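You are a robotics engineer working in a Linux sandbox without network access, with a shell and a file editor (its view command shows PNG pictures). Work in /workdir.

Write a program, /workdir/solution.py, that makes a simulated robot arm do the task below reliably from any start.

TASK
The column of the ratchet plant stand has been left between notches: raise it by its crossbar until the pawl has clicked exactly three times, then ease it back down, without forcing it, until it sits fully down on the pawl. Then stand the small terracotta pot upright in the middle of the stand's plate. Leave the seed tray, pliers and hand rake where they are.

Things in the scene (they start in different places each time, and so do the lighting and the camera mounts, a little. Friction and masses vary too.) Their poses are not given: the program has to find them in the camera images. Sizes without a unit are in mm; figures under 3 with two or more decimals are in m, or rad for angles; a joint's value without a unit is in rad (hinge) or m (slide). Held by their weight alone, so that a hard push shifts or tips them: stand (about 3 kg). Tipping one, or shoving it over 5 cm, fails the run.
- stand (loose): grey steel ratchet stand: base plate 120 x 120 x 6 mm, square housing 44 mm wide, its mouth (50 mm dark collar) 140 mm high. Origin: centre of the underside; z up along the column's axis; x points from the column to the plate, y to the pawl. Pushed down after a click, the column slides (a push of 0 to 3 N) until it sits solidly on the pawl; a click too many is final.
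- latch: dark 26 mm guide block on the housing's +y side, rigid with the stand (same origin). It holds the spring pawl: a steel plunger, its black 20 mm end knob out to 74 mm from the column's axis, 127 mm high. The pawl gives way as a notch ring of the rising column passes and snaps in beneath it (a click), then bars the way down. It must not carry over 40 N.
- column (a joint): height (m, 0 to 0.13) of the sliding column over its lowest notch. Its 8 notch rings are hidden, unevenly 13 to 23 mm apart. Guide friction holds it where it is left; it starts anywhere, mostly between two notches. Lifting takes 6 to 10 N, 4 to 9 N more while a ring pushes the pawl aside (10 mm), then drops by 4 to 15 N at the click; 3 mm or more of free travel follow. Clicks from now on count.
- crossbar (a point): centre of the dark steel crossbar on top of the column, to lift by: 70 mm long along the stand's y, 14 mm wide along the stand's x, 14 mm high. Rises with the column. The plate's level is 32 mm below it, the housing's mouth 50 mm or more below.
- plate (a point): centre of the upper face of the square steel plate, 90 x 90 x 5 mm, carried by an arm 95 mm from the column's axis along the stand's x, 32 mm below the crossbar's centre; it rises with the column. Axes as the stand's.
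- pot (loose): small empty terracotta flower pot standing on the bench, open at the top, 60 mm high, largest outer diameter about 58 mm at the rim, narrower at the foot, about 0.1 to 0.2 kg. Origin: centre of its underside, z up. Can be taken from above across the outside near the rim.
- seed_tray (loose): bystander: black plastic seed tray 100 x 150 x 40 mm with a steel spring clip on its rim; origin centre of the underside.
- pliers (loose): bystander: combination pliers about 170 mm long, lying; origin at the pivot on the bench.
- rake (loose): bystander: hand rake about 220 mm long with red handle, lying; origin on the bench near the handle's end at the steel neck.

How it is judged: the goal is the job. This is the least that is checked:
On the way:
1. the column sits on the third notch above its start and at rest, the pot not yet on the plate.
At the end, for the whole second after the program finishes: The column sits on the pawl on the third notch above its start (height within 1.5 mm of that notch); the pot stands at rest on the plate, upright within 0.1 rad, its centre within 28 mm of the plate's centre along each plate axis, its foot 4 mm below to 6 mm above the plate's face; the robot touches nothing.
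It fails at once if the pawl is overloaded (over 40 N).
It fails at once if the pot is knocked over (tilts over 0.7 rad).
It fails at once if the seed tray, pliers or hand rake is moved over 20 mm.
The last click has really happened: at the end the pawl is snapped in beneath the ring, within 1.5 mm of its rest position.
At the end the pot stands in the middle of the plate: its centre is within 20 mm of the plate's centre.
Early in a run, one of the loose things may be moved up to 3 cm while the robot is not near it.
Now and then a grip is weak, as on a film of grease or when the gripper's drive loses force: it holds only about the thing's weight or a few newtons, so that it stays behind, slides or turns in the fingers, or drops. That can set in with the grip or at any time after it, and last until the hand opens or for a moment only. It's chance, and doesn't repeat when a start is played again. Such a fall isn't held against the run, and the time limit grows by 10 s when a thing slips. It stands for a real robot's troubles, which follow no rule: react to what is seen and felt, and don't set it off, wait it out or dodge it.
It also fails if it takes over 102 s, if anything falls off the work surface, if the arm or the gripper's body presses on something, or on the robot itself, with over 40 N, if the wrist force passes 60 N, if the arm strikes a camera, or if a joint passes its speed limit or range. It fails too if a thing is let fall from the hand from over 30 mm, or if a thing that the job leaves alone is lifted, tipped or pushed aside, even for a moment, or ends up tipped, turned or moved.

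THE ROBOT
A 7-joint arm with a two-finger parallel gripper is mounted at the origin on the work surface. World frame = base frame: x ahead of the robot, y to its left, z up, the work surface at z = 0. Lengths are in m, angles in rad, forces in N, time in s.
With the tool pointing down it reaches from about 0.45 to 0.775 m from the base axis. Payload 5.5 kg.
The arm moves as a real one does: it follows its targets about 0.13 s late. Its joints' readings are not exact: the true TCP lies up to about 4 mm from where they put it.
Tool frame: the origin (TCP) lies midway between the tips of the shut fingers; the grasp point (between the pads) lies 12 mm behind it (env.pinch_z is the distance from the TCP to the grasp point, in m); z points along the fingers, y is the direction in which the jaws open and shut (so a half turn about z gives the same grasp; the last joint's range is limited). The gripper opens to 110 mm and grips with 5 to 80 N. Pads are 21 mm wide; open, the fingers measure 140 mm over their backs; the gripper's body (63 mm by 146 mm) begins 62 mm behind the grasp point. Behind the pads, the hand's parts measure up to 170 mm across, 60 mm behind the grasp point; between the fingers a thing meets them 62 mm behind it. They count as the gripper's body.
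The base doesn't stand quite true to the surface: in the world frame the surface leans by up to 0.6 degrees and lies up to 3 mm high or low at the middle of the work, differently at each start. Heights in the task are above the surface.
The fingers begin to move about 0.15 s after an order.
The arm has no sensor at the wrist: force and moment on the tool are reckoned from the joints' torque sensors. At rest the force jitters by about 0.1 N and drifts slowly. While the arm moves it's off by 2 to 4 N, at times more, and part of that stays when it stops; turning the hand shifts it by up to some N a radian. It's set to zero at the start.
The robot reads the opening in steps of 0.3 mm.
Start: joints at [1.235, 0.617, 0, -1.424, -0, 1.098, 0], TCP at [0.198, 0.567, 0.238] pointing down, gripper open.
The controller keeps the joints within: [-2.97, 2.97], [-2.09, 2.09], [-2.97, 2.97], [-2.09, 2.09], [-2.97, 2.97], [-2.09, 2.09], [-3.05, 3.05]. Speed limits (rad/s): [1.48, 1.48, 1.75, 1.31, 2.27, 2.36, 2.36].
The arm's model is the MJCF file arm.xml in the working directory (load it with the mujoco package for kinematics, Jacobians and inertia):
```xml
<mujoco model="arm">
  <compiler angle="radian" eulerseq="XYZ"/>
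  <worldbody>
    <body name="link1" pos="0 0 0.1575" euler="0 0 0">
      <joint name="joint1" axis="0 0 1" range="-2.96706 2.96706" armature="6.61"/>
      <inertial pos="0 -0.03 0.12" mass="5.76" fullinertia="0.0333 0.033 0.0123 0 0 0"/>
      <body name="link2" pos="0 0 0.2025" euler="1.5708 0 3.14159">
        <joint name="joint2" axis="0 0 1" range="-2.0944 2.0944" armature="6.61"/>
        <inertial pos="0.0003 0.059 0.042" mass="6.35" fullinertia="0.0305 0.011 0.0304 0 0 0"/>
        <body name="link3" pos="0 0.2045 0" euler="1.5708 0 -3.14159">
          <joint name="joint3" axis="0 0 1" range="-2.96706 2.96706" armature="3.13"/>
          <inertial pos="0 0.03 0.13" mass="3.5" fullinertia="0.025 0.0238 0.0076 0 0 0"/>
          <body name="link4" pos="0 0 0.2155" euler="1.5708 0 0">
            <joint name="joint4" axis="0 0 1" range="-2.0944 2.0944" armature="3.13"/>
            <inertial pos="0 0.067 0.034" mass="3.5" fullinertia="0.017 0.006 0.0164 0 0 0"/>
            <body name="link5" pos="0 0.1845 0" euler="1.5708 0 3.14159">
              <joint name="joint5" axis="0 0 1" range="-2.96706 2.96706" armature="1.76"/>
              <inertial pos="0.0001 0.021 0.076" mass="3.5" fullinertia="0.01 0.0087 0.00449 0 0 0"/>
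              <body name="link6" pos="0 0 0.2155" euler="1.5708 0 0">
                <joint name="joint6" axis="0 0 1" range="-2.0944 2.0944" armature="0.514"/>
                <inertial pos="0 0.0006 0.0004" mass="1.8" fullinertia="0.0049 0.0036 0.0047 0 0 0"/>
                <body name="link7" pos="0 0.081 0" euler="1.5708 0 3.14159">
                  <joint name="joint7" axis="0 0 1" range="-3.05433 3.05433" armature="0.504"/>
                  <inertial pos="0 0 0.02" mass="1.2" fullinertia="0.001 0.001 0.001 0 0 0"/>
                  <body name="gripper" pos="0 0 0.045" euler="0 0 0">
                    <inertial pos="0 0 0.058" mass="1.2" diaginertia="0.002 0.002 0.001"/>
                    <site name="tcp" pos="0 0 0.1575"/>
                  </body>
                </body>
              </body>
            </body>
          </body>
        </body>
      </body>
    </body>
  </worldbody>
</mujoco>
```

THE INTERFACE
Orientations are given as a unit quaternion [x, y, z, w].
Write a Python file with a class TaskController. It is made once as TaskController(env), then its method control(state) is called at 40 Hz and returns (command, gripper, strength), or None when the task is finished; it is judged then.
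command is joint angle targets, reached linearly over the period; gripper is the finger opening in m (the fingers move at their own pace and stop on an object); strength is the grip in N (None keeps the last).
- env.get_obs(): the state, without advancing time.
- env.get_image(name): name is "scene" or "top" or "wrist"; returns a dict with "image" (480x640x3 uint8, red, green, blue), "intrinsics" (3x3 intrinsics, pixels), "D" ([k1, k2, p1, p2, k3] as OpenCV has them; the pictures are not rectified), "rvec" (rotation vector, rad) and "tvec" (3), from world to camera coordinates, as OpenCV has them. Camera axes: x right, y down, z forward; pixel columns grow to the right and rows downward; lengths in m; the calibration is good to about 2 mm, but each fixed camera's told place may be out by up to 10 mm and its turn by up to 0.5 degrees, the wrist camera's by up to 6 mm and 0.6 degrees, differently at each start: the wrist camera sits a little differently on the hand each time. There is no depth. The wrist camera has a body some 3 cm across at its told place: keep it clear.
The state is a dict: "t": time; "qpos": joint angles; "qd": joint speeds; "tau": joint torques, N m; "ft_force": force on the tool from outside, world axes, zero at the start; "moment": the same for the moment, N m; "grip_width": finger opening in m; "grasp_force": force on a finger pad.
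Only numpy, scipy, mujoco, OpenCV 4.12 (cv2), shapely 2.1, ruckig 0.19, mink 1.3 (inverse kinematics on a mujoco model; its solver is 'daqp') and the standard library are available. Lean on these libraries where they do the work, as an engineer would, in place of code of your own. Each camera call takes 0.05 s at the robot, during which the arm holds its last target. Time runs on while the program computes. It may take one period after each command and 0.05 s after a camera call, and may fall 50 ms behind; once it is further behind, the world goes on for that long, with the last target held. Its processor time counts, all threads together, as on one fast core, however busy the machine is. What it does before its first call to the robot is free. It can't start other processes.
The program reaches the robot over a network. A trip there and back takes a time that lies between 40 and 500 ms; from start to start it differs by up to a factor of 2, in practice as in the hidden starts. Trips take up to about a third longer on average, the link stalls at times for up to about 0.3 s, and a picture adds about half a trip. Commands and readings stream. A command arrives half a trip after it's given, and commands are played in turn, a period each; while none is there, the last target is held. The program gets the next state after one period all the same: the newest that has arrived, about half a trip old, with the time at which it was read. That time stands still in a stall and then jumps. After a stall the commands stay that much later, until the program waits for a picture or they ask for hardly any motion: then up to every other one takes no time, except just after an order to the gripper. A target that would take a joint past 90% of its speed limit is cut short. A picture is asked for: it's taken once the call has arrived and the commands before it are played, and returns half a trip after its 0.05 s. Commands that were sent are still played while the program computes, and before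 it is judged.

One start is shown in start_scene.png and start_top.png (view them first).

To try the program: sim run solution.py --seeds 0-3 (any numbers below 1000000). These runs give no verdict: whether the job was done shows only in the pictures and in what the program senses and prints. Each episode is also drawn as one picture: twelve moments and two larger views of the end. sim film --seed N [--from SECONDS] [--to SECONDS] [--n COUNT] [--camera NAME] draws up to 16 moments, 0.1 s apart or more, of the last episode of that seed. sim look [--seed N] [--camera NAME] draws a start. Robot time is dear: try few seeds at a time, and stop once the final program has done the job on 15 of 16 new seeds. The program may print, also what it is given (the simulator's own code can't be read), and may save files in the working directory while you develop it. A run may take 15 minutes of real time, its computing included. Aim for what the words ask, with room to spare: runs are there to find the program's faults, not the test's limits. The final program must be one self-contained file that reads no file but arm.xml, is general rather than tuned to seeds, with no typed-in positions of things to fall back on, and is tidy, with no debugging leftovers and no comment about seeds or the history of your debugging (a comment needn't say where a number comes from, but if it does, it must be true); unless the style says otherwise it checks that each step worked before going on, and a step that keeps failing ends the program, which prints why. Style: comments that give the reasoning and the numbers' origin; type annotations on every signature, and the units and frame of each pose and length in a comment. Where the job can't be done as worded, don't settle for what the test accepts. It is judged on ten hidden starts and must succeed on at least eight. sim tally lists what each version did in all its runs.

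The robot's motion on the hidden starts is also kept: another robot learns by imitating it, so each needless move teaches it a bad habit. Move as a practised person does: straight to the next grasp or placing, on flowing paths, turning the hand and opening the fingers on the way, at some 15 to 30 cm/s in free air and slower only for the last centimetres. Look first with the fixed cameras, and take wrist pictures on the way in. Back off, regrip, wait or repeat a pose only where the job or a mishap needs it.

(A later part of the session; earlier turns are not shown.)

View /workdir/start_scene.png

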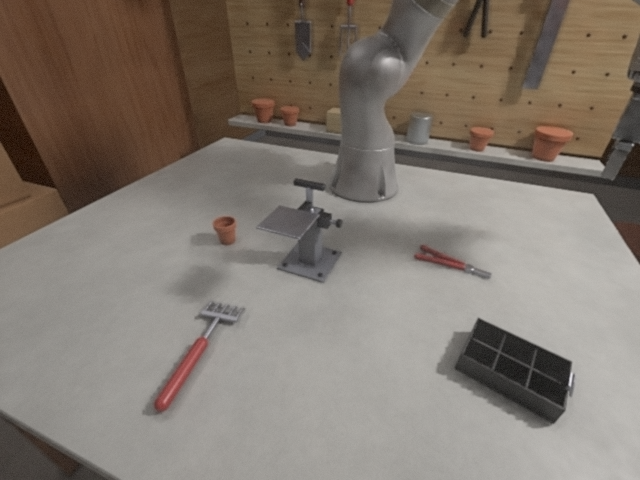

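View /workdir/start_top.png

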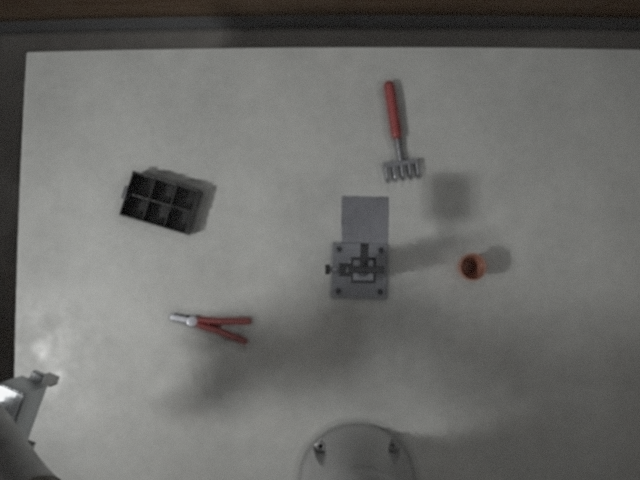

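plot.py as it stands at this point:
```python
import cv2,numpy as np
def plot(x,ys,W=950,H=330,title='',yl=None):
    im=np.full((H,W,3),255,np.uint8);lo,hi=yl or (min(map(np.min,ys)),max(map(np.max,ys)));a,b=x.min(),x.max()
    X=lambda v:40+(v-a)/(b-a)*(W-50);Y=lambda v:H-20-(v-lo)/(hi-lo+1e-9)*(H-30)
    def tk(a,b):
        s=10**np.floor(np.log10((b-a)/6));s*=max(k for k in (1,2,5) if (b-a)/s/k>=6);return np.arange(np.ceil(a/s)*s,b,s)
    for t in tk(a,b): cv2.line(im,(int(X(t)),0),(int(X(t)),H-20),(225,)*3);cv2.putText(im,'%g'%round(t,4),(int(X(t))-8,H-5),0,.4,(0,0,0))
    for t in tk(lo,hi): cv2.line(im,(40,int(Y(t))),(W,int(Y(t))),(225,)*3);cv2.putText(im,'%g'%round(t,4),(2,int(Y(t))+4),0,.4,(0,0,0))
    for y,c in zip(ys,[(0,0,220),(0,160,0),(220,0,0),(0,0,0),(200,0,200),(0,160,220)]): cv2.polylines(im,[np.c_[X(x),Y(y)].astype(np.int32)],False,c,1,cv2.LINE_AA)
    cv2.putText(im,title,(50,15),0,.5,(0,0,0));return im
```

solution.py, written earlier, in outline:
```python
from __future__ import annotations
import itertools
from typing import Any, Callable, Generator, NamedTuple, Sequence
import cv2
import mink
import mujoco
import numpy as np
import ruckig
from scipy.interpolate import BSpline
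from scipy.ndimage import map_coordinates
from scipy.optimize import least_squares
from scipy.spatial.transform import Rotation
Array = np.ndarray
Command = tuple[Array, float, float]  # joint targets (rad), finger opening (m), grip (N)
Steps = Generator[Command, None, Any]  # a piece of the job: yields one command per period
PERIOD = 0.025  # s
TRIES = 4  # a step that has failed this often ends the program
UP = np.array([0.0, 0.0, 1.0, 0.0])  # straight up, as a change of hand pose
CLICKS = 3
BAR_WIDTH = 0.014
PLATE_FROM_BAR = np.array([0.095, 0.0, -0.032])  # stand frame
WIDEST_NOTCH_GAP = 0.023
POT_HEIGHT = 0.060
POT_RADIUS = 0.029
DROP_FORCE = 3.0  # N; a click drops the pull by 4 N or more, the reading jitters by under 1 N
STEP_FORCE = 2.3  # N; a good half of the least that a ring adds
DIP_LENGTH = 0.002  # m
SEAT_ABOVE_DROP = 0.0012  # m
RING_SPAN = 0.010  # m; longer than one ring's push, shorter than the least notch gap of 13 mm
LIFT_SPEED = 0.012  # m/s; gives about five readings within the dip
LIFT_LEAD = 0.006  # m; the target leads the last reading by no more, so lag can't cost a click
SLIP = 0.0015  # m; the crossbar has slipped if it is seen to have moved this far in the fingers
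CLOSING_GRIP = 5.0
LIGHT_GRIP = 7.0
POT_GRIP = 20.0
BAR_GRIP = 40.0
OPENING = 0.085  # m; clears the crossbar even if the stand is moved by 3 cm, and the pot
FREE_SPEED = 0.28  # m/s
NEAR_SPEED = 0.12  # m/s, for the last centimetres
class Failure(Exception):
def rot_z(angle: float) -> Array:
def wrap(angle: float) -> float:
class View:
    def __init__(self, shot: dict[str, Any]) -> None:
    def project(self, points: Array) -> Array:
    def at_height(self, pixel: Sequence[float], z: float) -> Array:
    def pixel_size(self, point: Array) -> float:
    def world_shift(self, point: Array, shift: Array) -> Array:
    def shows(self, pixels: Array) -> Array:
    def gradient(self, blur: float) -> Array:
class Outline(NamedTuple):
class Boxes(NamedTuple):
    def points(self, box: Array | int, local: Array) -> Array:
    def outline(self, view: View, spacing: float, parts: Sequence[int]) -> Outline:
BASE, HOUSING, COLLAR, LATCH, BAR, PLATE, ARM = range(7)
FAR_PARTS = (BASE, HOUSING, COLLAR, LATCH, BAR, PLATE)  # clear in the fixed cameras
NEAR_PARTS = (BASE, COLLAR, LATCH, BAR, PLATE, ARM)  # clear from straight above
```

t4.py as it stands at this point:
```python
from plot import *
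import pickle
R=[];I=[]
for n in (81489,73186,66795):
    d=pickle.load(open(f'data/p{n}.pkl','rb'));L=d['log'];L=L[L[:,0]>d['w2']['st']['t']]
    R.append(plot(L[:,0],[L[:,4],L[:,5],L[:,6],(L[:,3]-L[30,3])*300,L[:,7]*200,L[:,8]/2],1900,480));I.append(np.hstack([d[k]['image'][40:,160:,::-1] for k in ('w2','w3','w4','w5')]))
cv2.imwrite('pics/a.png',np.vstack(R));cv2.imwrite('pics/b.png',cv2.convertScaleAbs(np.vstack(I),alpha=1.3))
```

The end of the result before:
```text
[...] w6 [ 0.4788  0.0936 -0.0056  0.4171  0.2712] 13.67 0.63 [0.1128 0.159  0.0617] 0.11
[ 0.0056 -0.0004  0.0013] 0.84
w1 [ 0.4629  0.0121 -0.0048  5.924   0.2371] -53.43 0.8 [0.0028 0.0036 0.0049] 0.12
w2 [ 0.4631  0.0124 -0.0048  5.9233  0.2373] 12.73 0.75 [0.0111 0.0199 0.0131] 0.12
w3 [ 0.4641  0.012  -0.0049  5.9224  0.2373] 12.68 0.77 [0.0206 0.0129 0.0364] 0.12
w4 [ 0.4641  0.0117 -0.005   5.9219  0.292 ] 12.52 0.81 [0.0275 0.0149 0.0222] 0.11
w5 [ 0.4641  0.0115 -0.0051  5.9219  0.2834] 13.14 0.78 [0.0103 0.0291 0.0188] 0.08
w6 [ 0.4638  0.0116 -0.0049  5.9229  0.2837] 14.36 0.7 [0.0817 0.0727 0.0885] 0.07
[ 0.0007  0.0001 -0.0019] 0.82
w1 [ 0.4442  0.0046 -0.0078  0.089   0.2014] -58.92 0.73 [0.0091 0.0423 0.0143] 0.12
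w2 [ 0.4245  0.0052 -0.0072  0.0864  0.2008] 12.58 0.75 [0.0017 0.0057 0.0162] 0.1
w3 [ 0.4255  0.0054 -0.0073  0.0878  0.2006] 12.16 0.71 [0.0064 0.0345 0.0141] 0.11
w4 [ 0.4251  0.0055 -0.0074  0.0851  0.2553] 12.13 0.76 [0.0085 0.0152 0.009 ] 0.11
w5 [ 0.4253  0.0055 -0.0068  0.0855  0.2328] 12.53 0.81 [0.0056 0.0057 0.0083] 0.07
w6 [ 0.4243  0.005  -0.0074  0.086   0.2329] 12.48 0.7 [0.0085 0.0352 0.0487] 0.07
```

```bash
cd /workdir; cat > logger.txt <<'E'

import pickle as _pk
_TC=TaskController
class _Env:
    def __init__(s,e): s.e=e;s.pinch_z=e.pinch_z;s.shots=[]
    def get_obs(s): return s.e.get_obs()
    def get_image(s,n):
        r=s.e.get_image(n);s.shots.append((n,r,s.e.get_obs()));return r
_fp=find_pot
def find_pot(*a):
    r=_fp(*a);print('  pot',None if r is None else (r.foot.round(4),round(float(r.radius),4)));return r
_rs=refit_stand
def refit_stand(*a):
    r=_rs(*a);print('  stand',r.round(4),'plate',plate_centre(r).round(4));return r
class TaskController(_TC):
    def __init__(s,env): super().__init__(_Env(env));s.L=[]
    def control(s,st):
        c=super().control(st);r=s.robot
        s.L.append(np.r_[r.state['t'],r.tcp,r.force,r.width,r.state['grasp_force'],r.target,r.opening,r.grip])
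        if c is None:
            s.env.get_image('scene')
            f='data/r%d.pkl'%int(s.env.shots[1][1]['image'].sum()%100000);_pk.dump((np.array(s.L),s.env.shots),open(f,'wb'));print(f)
        return c
E
cat > dev.sh <<'E'
cat solution.py $2 logger.txt > dev.py; sim run dev.py --seeds $1 | tee out.txt | grep -v -e drawn -e data/r
python - <<'P'
import re,os
for s,f in re.findall(r'seed (\d+): (?:(?!seed ).)*?(data/r\d+.pkl)',open('out.txt').read(),re.S): os.rename(f,f'data/run{s}.pkl')
P
E
cat > show.py <<'E'
from plot import *
import pickle,sys
R=[];I=[]
for n in sys.argv[1:]:
    L,S=pickle.load(open(f'data/run{n}.pkl','rb'))
    R.append(plot(L[:,0],[L[:,4],L[:,5],L[:,6],L[:,3]*60,L[:,7]*200,L[:,8]/2],1950,400,n))
    ims=[s[1]['image'][:,160:,::-1] for s in S[-4:]];I.append(np.hstack(ims))
cv2.imwrite('pics/a.png',np.vstack(R));cv2.imwrite('pics/b.png',cv2.convertScaleAbs(np.vstack(I),alpha=1.3))
E
bash dev.sh 0-3; python show.py 0 1 2 3
```

View /workdir/pics/a.png

View /workdir/pics/b.png

```text
seed 0: ran (18.57 s, 0.31 s of it while the program computed)
  peaks (forces smoothed over 0.04 s; joint_speed as a share of its limit): {'wrist_N': 14.18, 'joint_speed': 0.42}
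  printed:
      pot (array([ 0.5296, -0.2666,  0.    ]), 0.0258)
      stand [4.9550e-01 7.1000e-03 5.8000e-03 5.8665e+00 2.4190e-01] plate [ 0.5824 -0.0313  0.2157]
      stand [5.0520e-01 2.2700e-02 3.9000e-03 5.8695e+00 2.4570e-01] plate [ 0.5922 -0.0155  0.2176]
    click 1 with the crossbar at 255.4 mm
    click 2 with the crossbar at 268.6 mm
    click 3 with the crossbar at 282.9 mm
    the column sits on the pawl, crossbar at 284.0 mm
      pot (array([ 0.5264, -0.2621,  0.0039]), 0.0274)
    the pot is not in the hand: looking for it
    stopped: the pot is not to be seen standing anywhere
seed 1: ran (24.28 s, 0.39 s of it while the program computed)
  peaks (forces smoothed over 0.04 s; joint_speed as a share of its limit): {'wrist_N': 14.36, 'joint_speed': 0.4}
  printed:
      pot (array([ 0.5509, -0.2934,  0.    ]), 0.0257)
      stand [ 0.4872  0.1116 -0.0048  0.4203  0.2173] plate [0.5739 0.1503 0.1804]
      stand [ 0.4783  0.093  -0.0045  0.4177  0.2172] plate [0.5651 0.1316 0.1808]
    click 1 with the crossbar at 228.7 mm
    click 2 with the crossbar at 251.8 mm
    click 3 with the crossbar at 264.7 mm
    the column sits on the pawl, crossbar at 266.0 mm
      pot (array([ 0.5556, -0.3064, -0.0045]), 0.0285)
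      pot None
      stand [ 0.4787  0.0915 -0.0034  0.4187  0.2697] plate [0.5655 0.1302 0.2343]
      pot (array([0.5645, 0.1306, 0.2339]), 0.0282)
    the pot stands 1.1 mm from the middle of the plate
    done
seed 2: ran (22.58 s, 0.39 s of it while the program computed)
  peaks (forces smoothed over 0.04 s; joint_speed as a share of its limit): {'wrist_N': 14.15, 'joint_speed': 0.44}
  printed:
      pot (array([ 0.4793, -0.3516,  0.    ]), 0.0277)
      stand [ 4.6300e-01  1.2000e-02 -4.4000e-03  5.9236e+00  2.3690e-01] plate [ 0.5519 -0.0214  0.2005]
      stand [ 4.6300e-01  1.2200e-02 -4.8000e-03  5.9239e+00  2.3720e-01] plate [ 0.5519 -0.0212  0.2005]
    click 1 with the crossbar at 250.4 mm
    click 2 with the crossbar at 263.3 mm
    click 3 with the crossbar at 277.4 mm
    the column sits on the pawl, crossbar at 278.8 mm
      pot (array([ 0.4817, -0.3241, -0.0048]), 0.0284)
      pot (array([ 0.5521, -0.0203,  0.269 ]), 0.028)
      stand [ 4.6220e-01  1.1200e-02 -4.3000e-03  5.9278e+00  2.8290e-01] plate [ 0.5513 -0.0218  0.2466]
      pot (array([ 0.5511, -0.0207,  0.2529]), 0.028)
    the pot stands 1.1 mm from the middle of the plate
    done
seed 3: ran (23.7 s, 0.42 s of it while the program computed)
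  peaks (forces smoothed over 0.04 s; joint_speed as a share of its limit): {'wrist_N': 14.91, 'joint_speed': 0.46}
  printed:
      pot (array([ 0.5117, -0.3489,  0.    ]), 0.0261)
      stand [ 0.4444  0.0048 -0.0077  0.0869  0.2013] plate [0.5391 0.013  0.1616]
      stand [ 0.4245  0.0053 -0.0071  0.0865  0.2008] plate [0.5191 0.0135 0.1617]
    click 1 with the crossbar at 204.6 mm
    click 2 with the crossbar at 225.4 mm
    click 3 with the crossbar at 248.5 mm
    the column sits on the pawl, crossbar at 249.9 mm
      pot (array([ 0.5087, -0.3379, -0.0071]), 0.0289)
      pot (array([0.5187, 0.0143, 0.2416]), 0.0282)
      stand [ 0.4236  0.0035 -0.0053  0.0792  0.2555] plate [0.5183 0.0111 0.2182]
      pot (array([0.5176, 0.0108, 0.2215]), 0.0282)
    the pot stands 0.7 mm from the middle of the plate
    done
4 run
```

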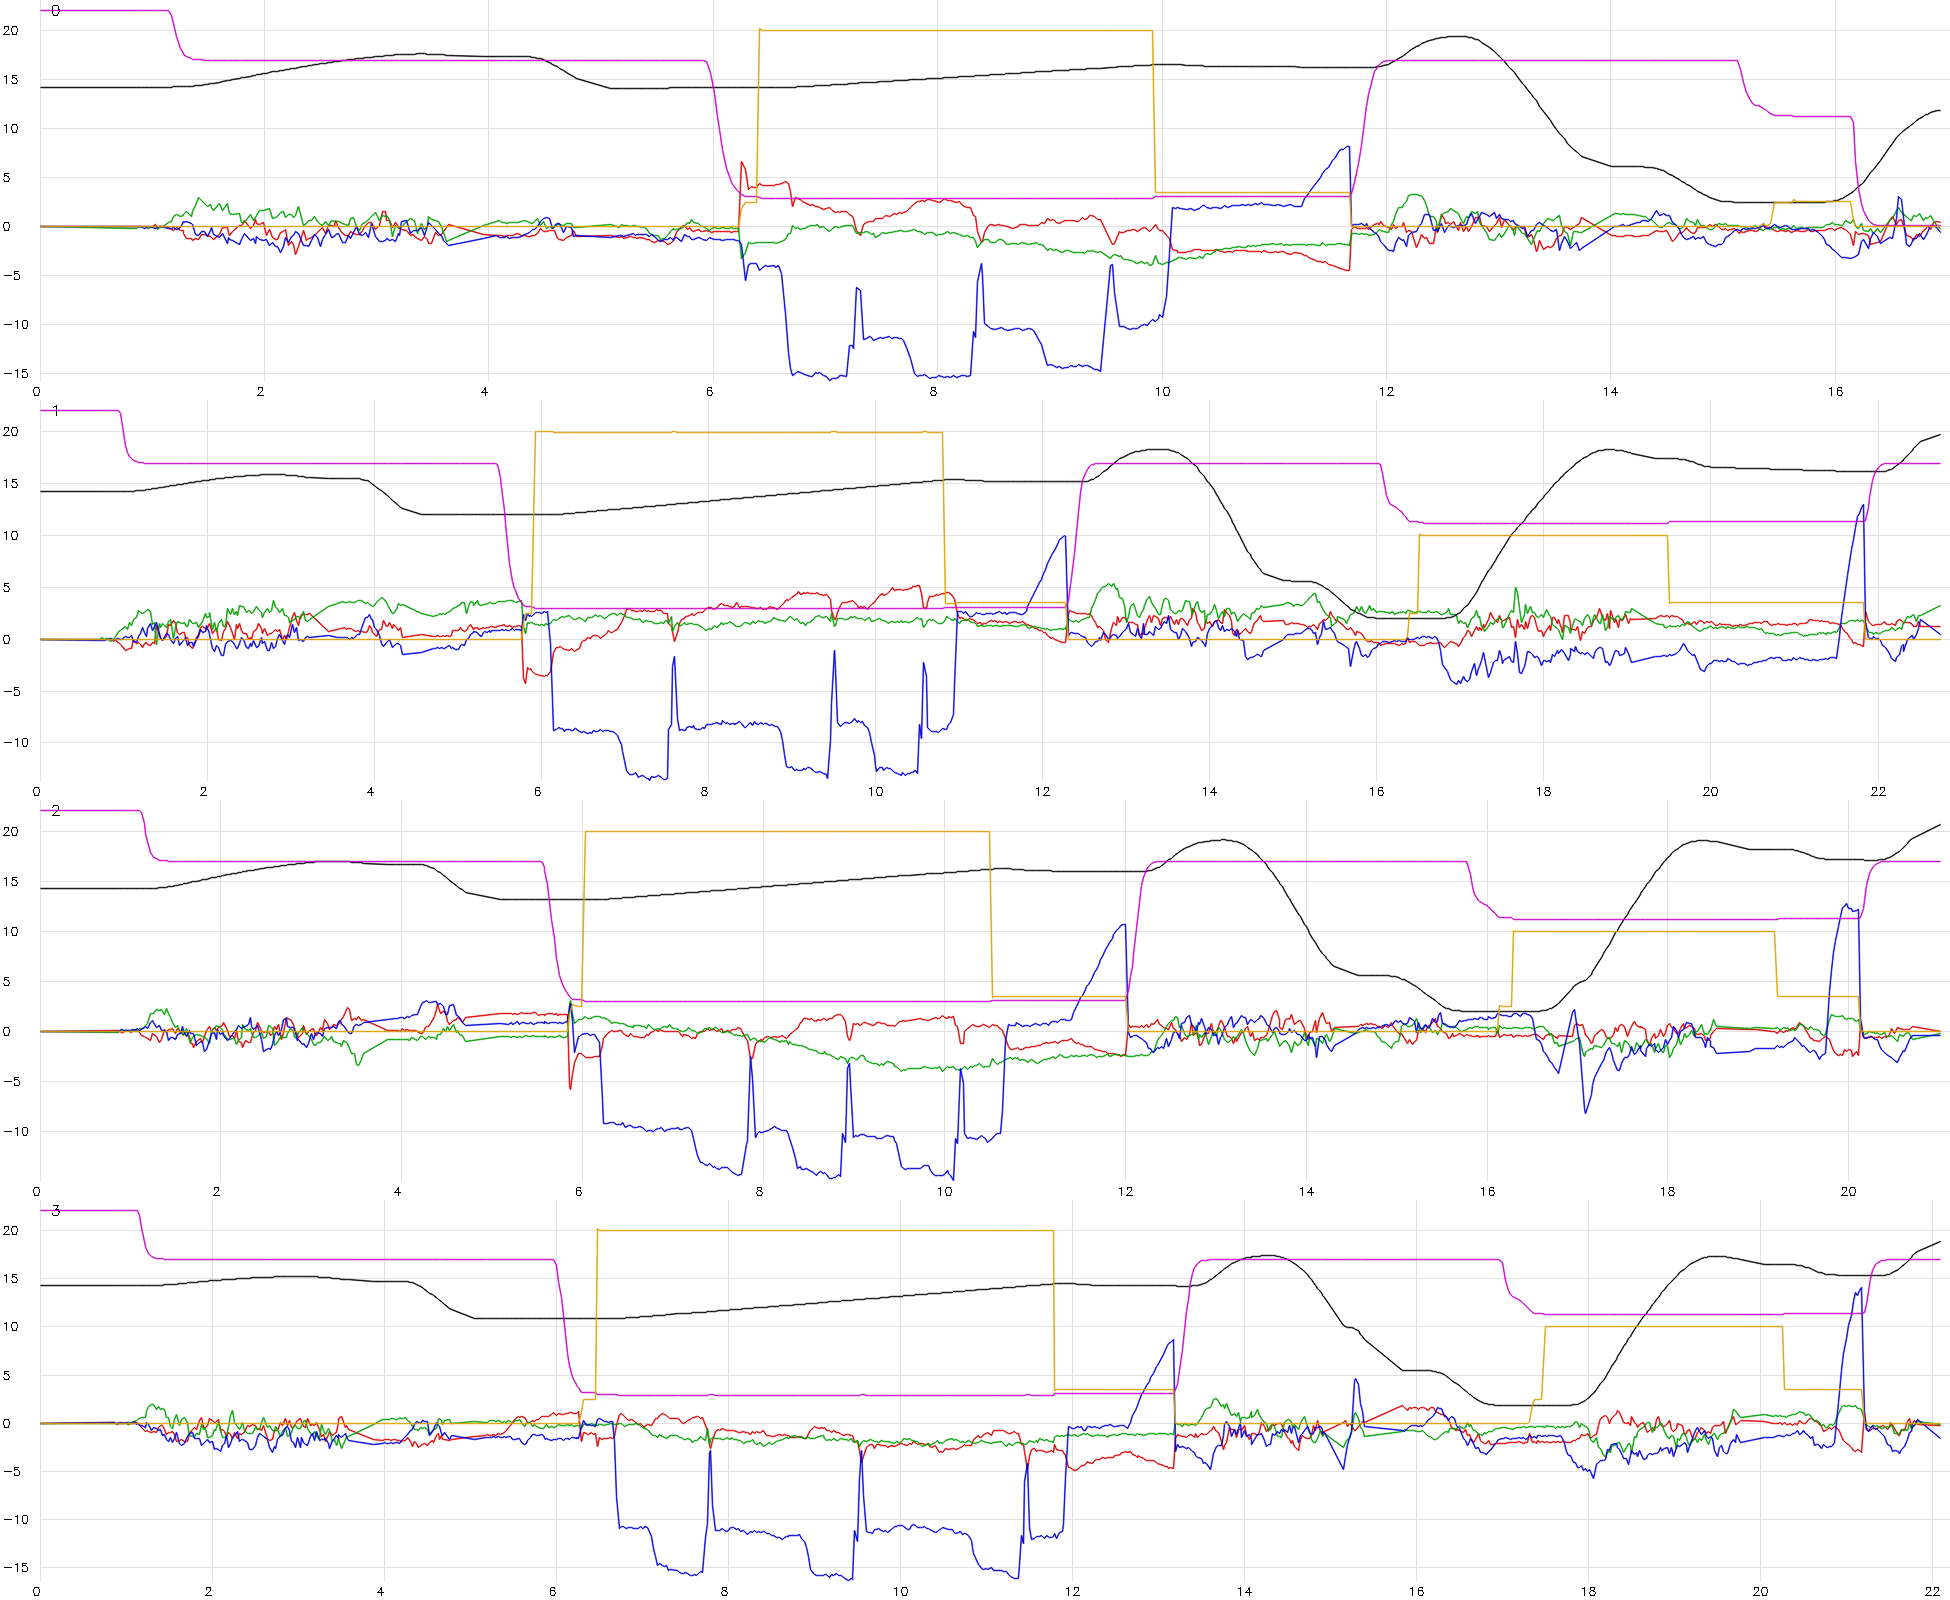

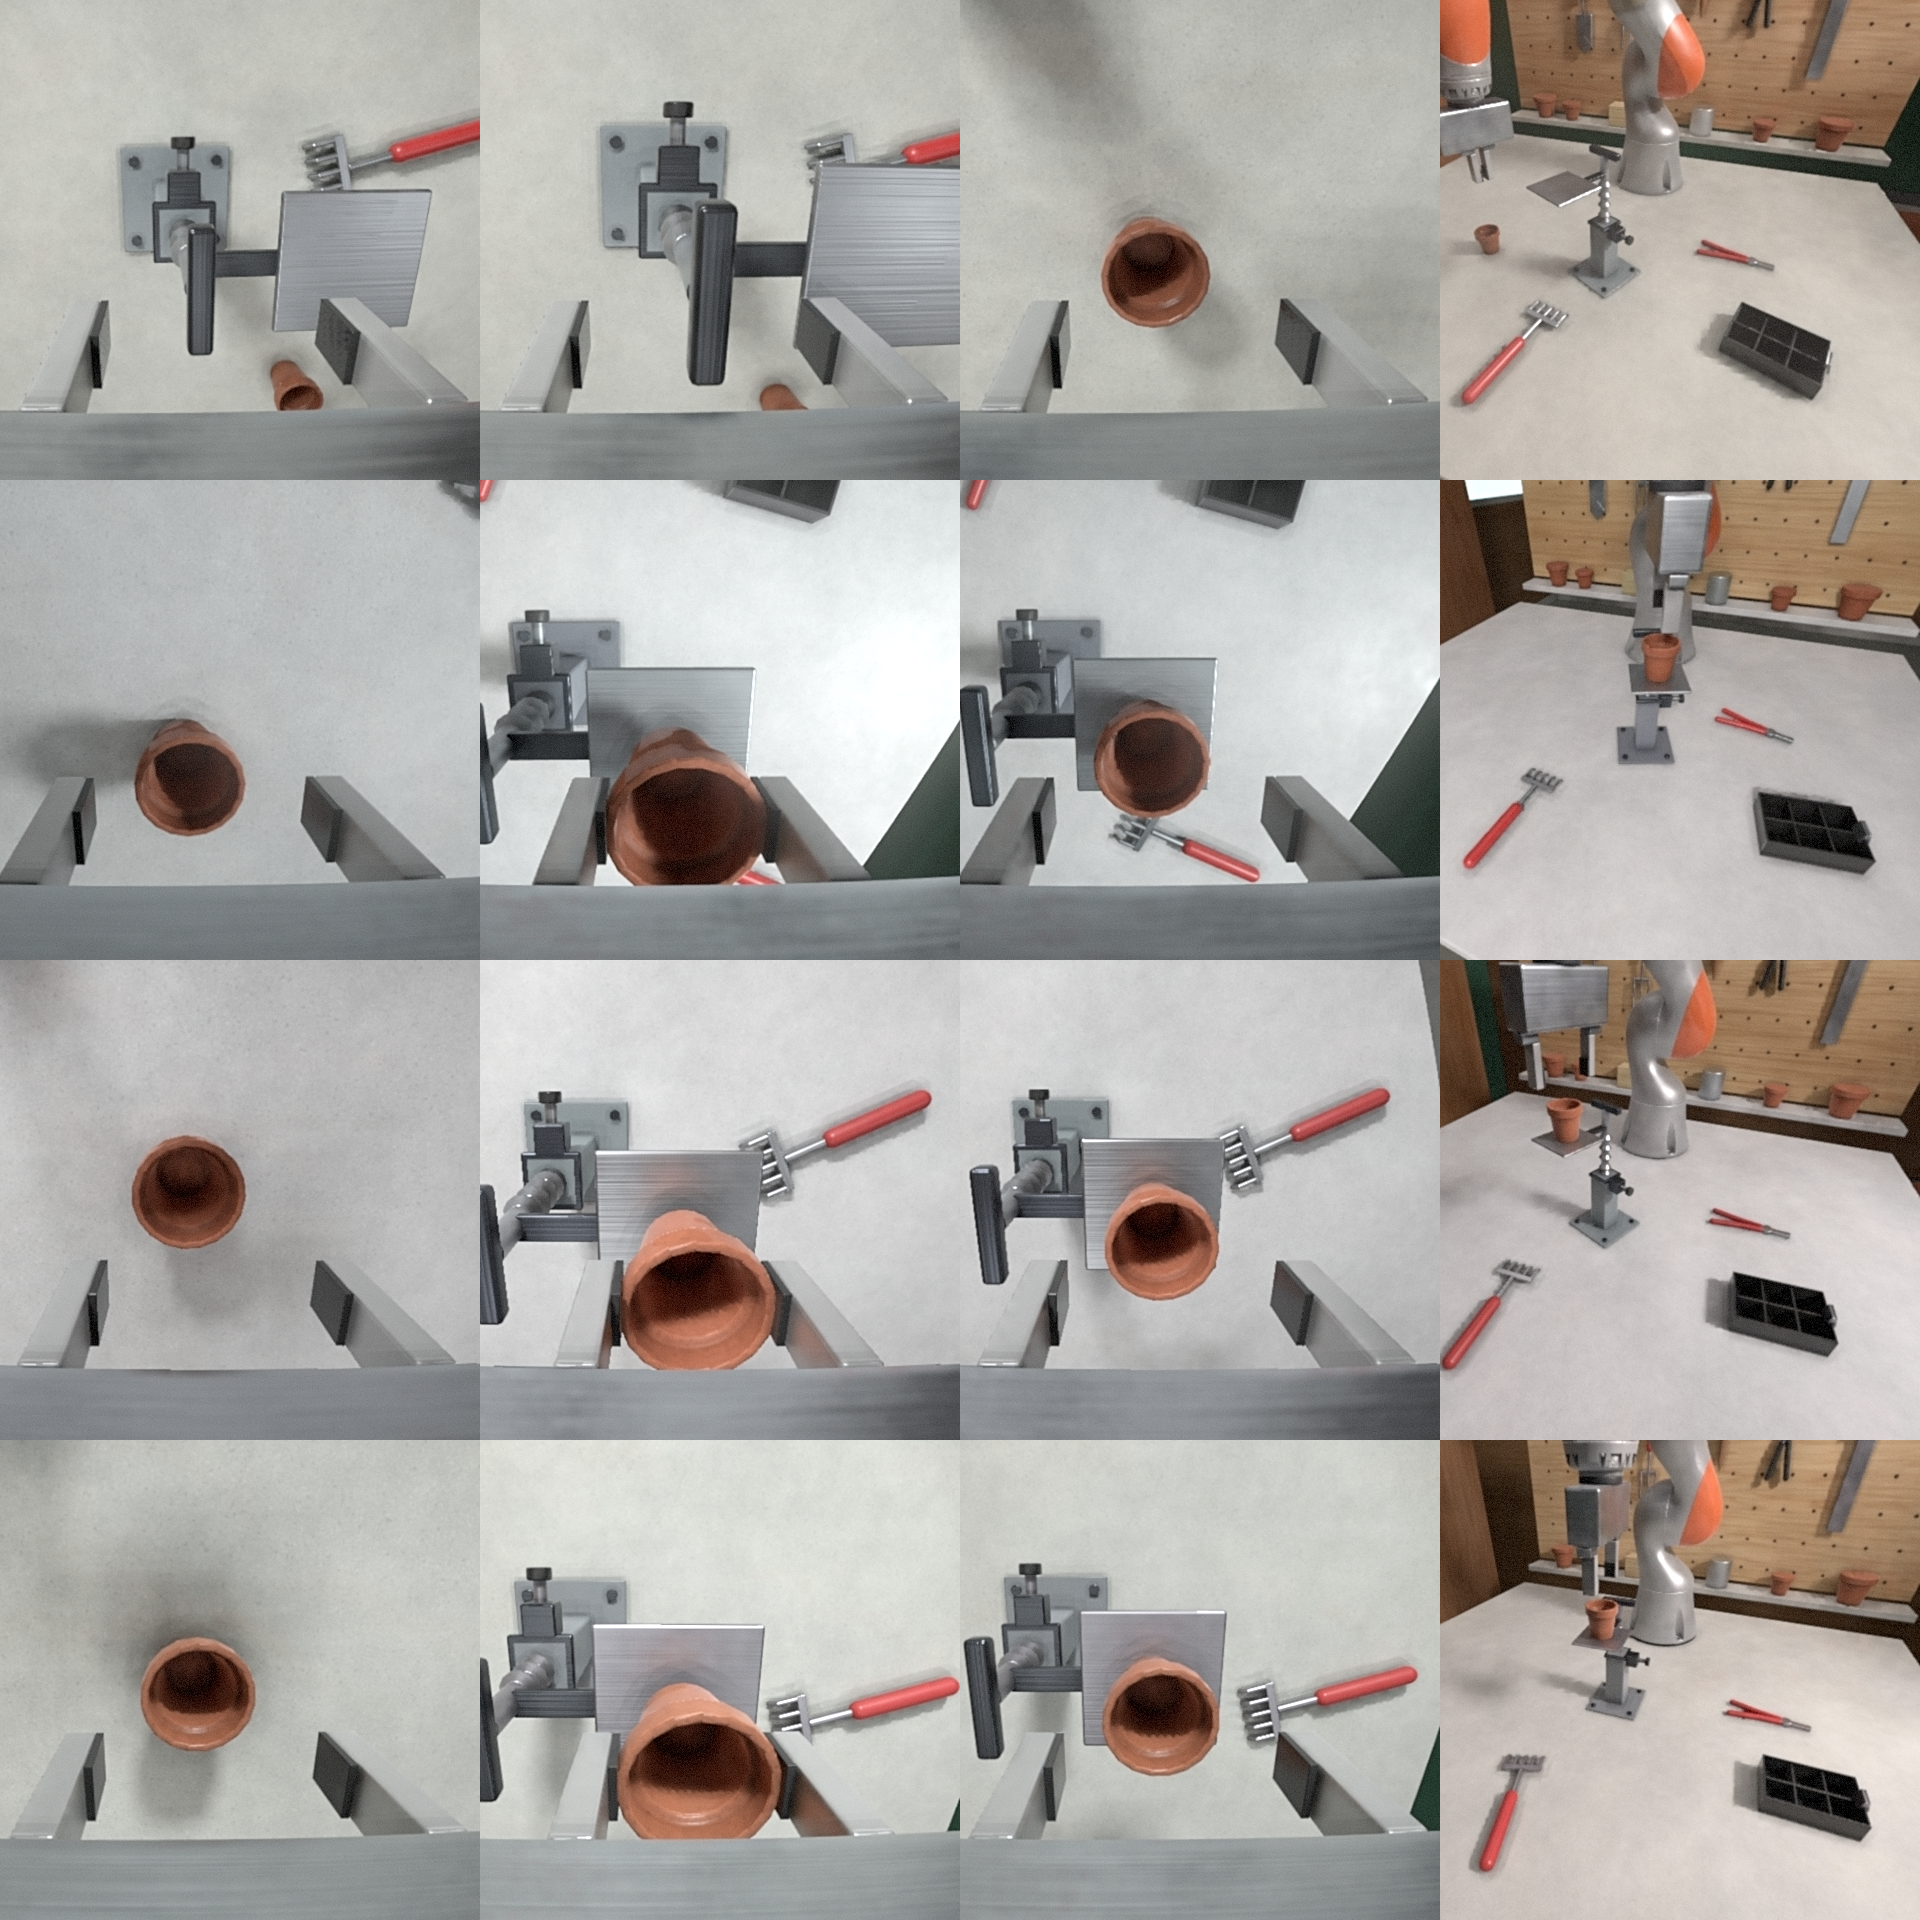

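```bash
cd /workdir; cat > t7.py <<'E'
from solution import *
import pickle
ims=[]
for n in (1,2,3):
    L,S=pickle.load(open(f'data/run{n}.pkl','rb'));row=[]
    for s in (S[1],S[-3],S[-2]):
        v=View(s[1]);f=cv2.GaussianBlur(v.rgb.astype(np.float32),(0,0),1);w=np.median(f[::4,::4]/(f[::4,::4].mean(2,keepdims=True)+1e-3),(0,1));f/=w
        red=(f[...,0]-f[...,1])/(f.sum(2)+30);hue=(f[...,1]-f[...,2])/np.maximum(f[...,0]-f[...,2],1)
        print(np.histogram(hue[red>.05],np.arange(-.1,.5,.04))[0])
        im=cv2.applyColorMap((np.clip((hue+.1)/.6,0,1)*255).astype(np.uint8),cv2.COLORMAP_JET);im[red<.05]=v.rgb[red<.05];row.append(im)
    ims.append(np.hstack(row))
    T=L[L[:,0]>S[-3][2]['t']];i=np.argmax(T[:,6]>T[0,6]+3);print('touch tcp z',T[i,3],'grasp z',L[:,3].min(),'hover',T[0,11], 'w',T[0,7])
cv2.imwrite('pics/a.png',np.vstack(ims))
E
python t7.py
```

View /workdir/pics/a.png

```text
[   2   33 1655   24    1    0   13  271  291    0    0    0    0    0]
[  31   60  571   49   83  680 3650 7432 7431 1803  298   95    0    0]
[   0   16 1914   31    0   83 2604 4109 3681   33    0    0    0    0]
touch tcp z 0.27028619336734194 grasp z 0.03351891664812537 hover 0.2898576375181051 w 0.056024
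[   4  113 1406    9    3   33   51  214  384    0    0    0    0    0]
[   1   33 4092  577  694  624  658 2570 7779 8634    8    0    0    0]
[   4   32 3753  238  604  674  639 1259 3681 3619    0    0    0    0]
touch tcp z 0.2863155517949548 grasp z 0.03322308502024002 hover 0.3026746808252356 w 0.056024
[ 16 861 666  10   1   0   4 294 270   0   0   0   0   0]
[    7  1039  1492   212   574   782   939  2251  7638 10315   410   104
     6     0]
[   9  985 1492  136  276  427  580 1545 4148 4252    0    0    0    0]
touch tcp z 0.25610580084936974 grasp z 0.03087654427265682 hover 0.27375953017128535 w 0.056322
```

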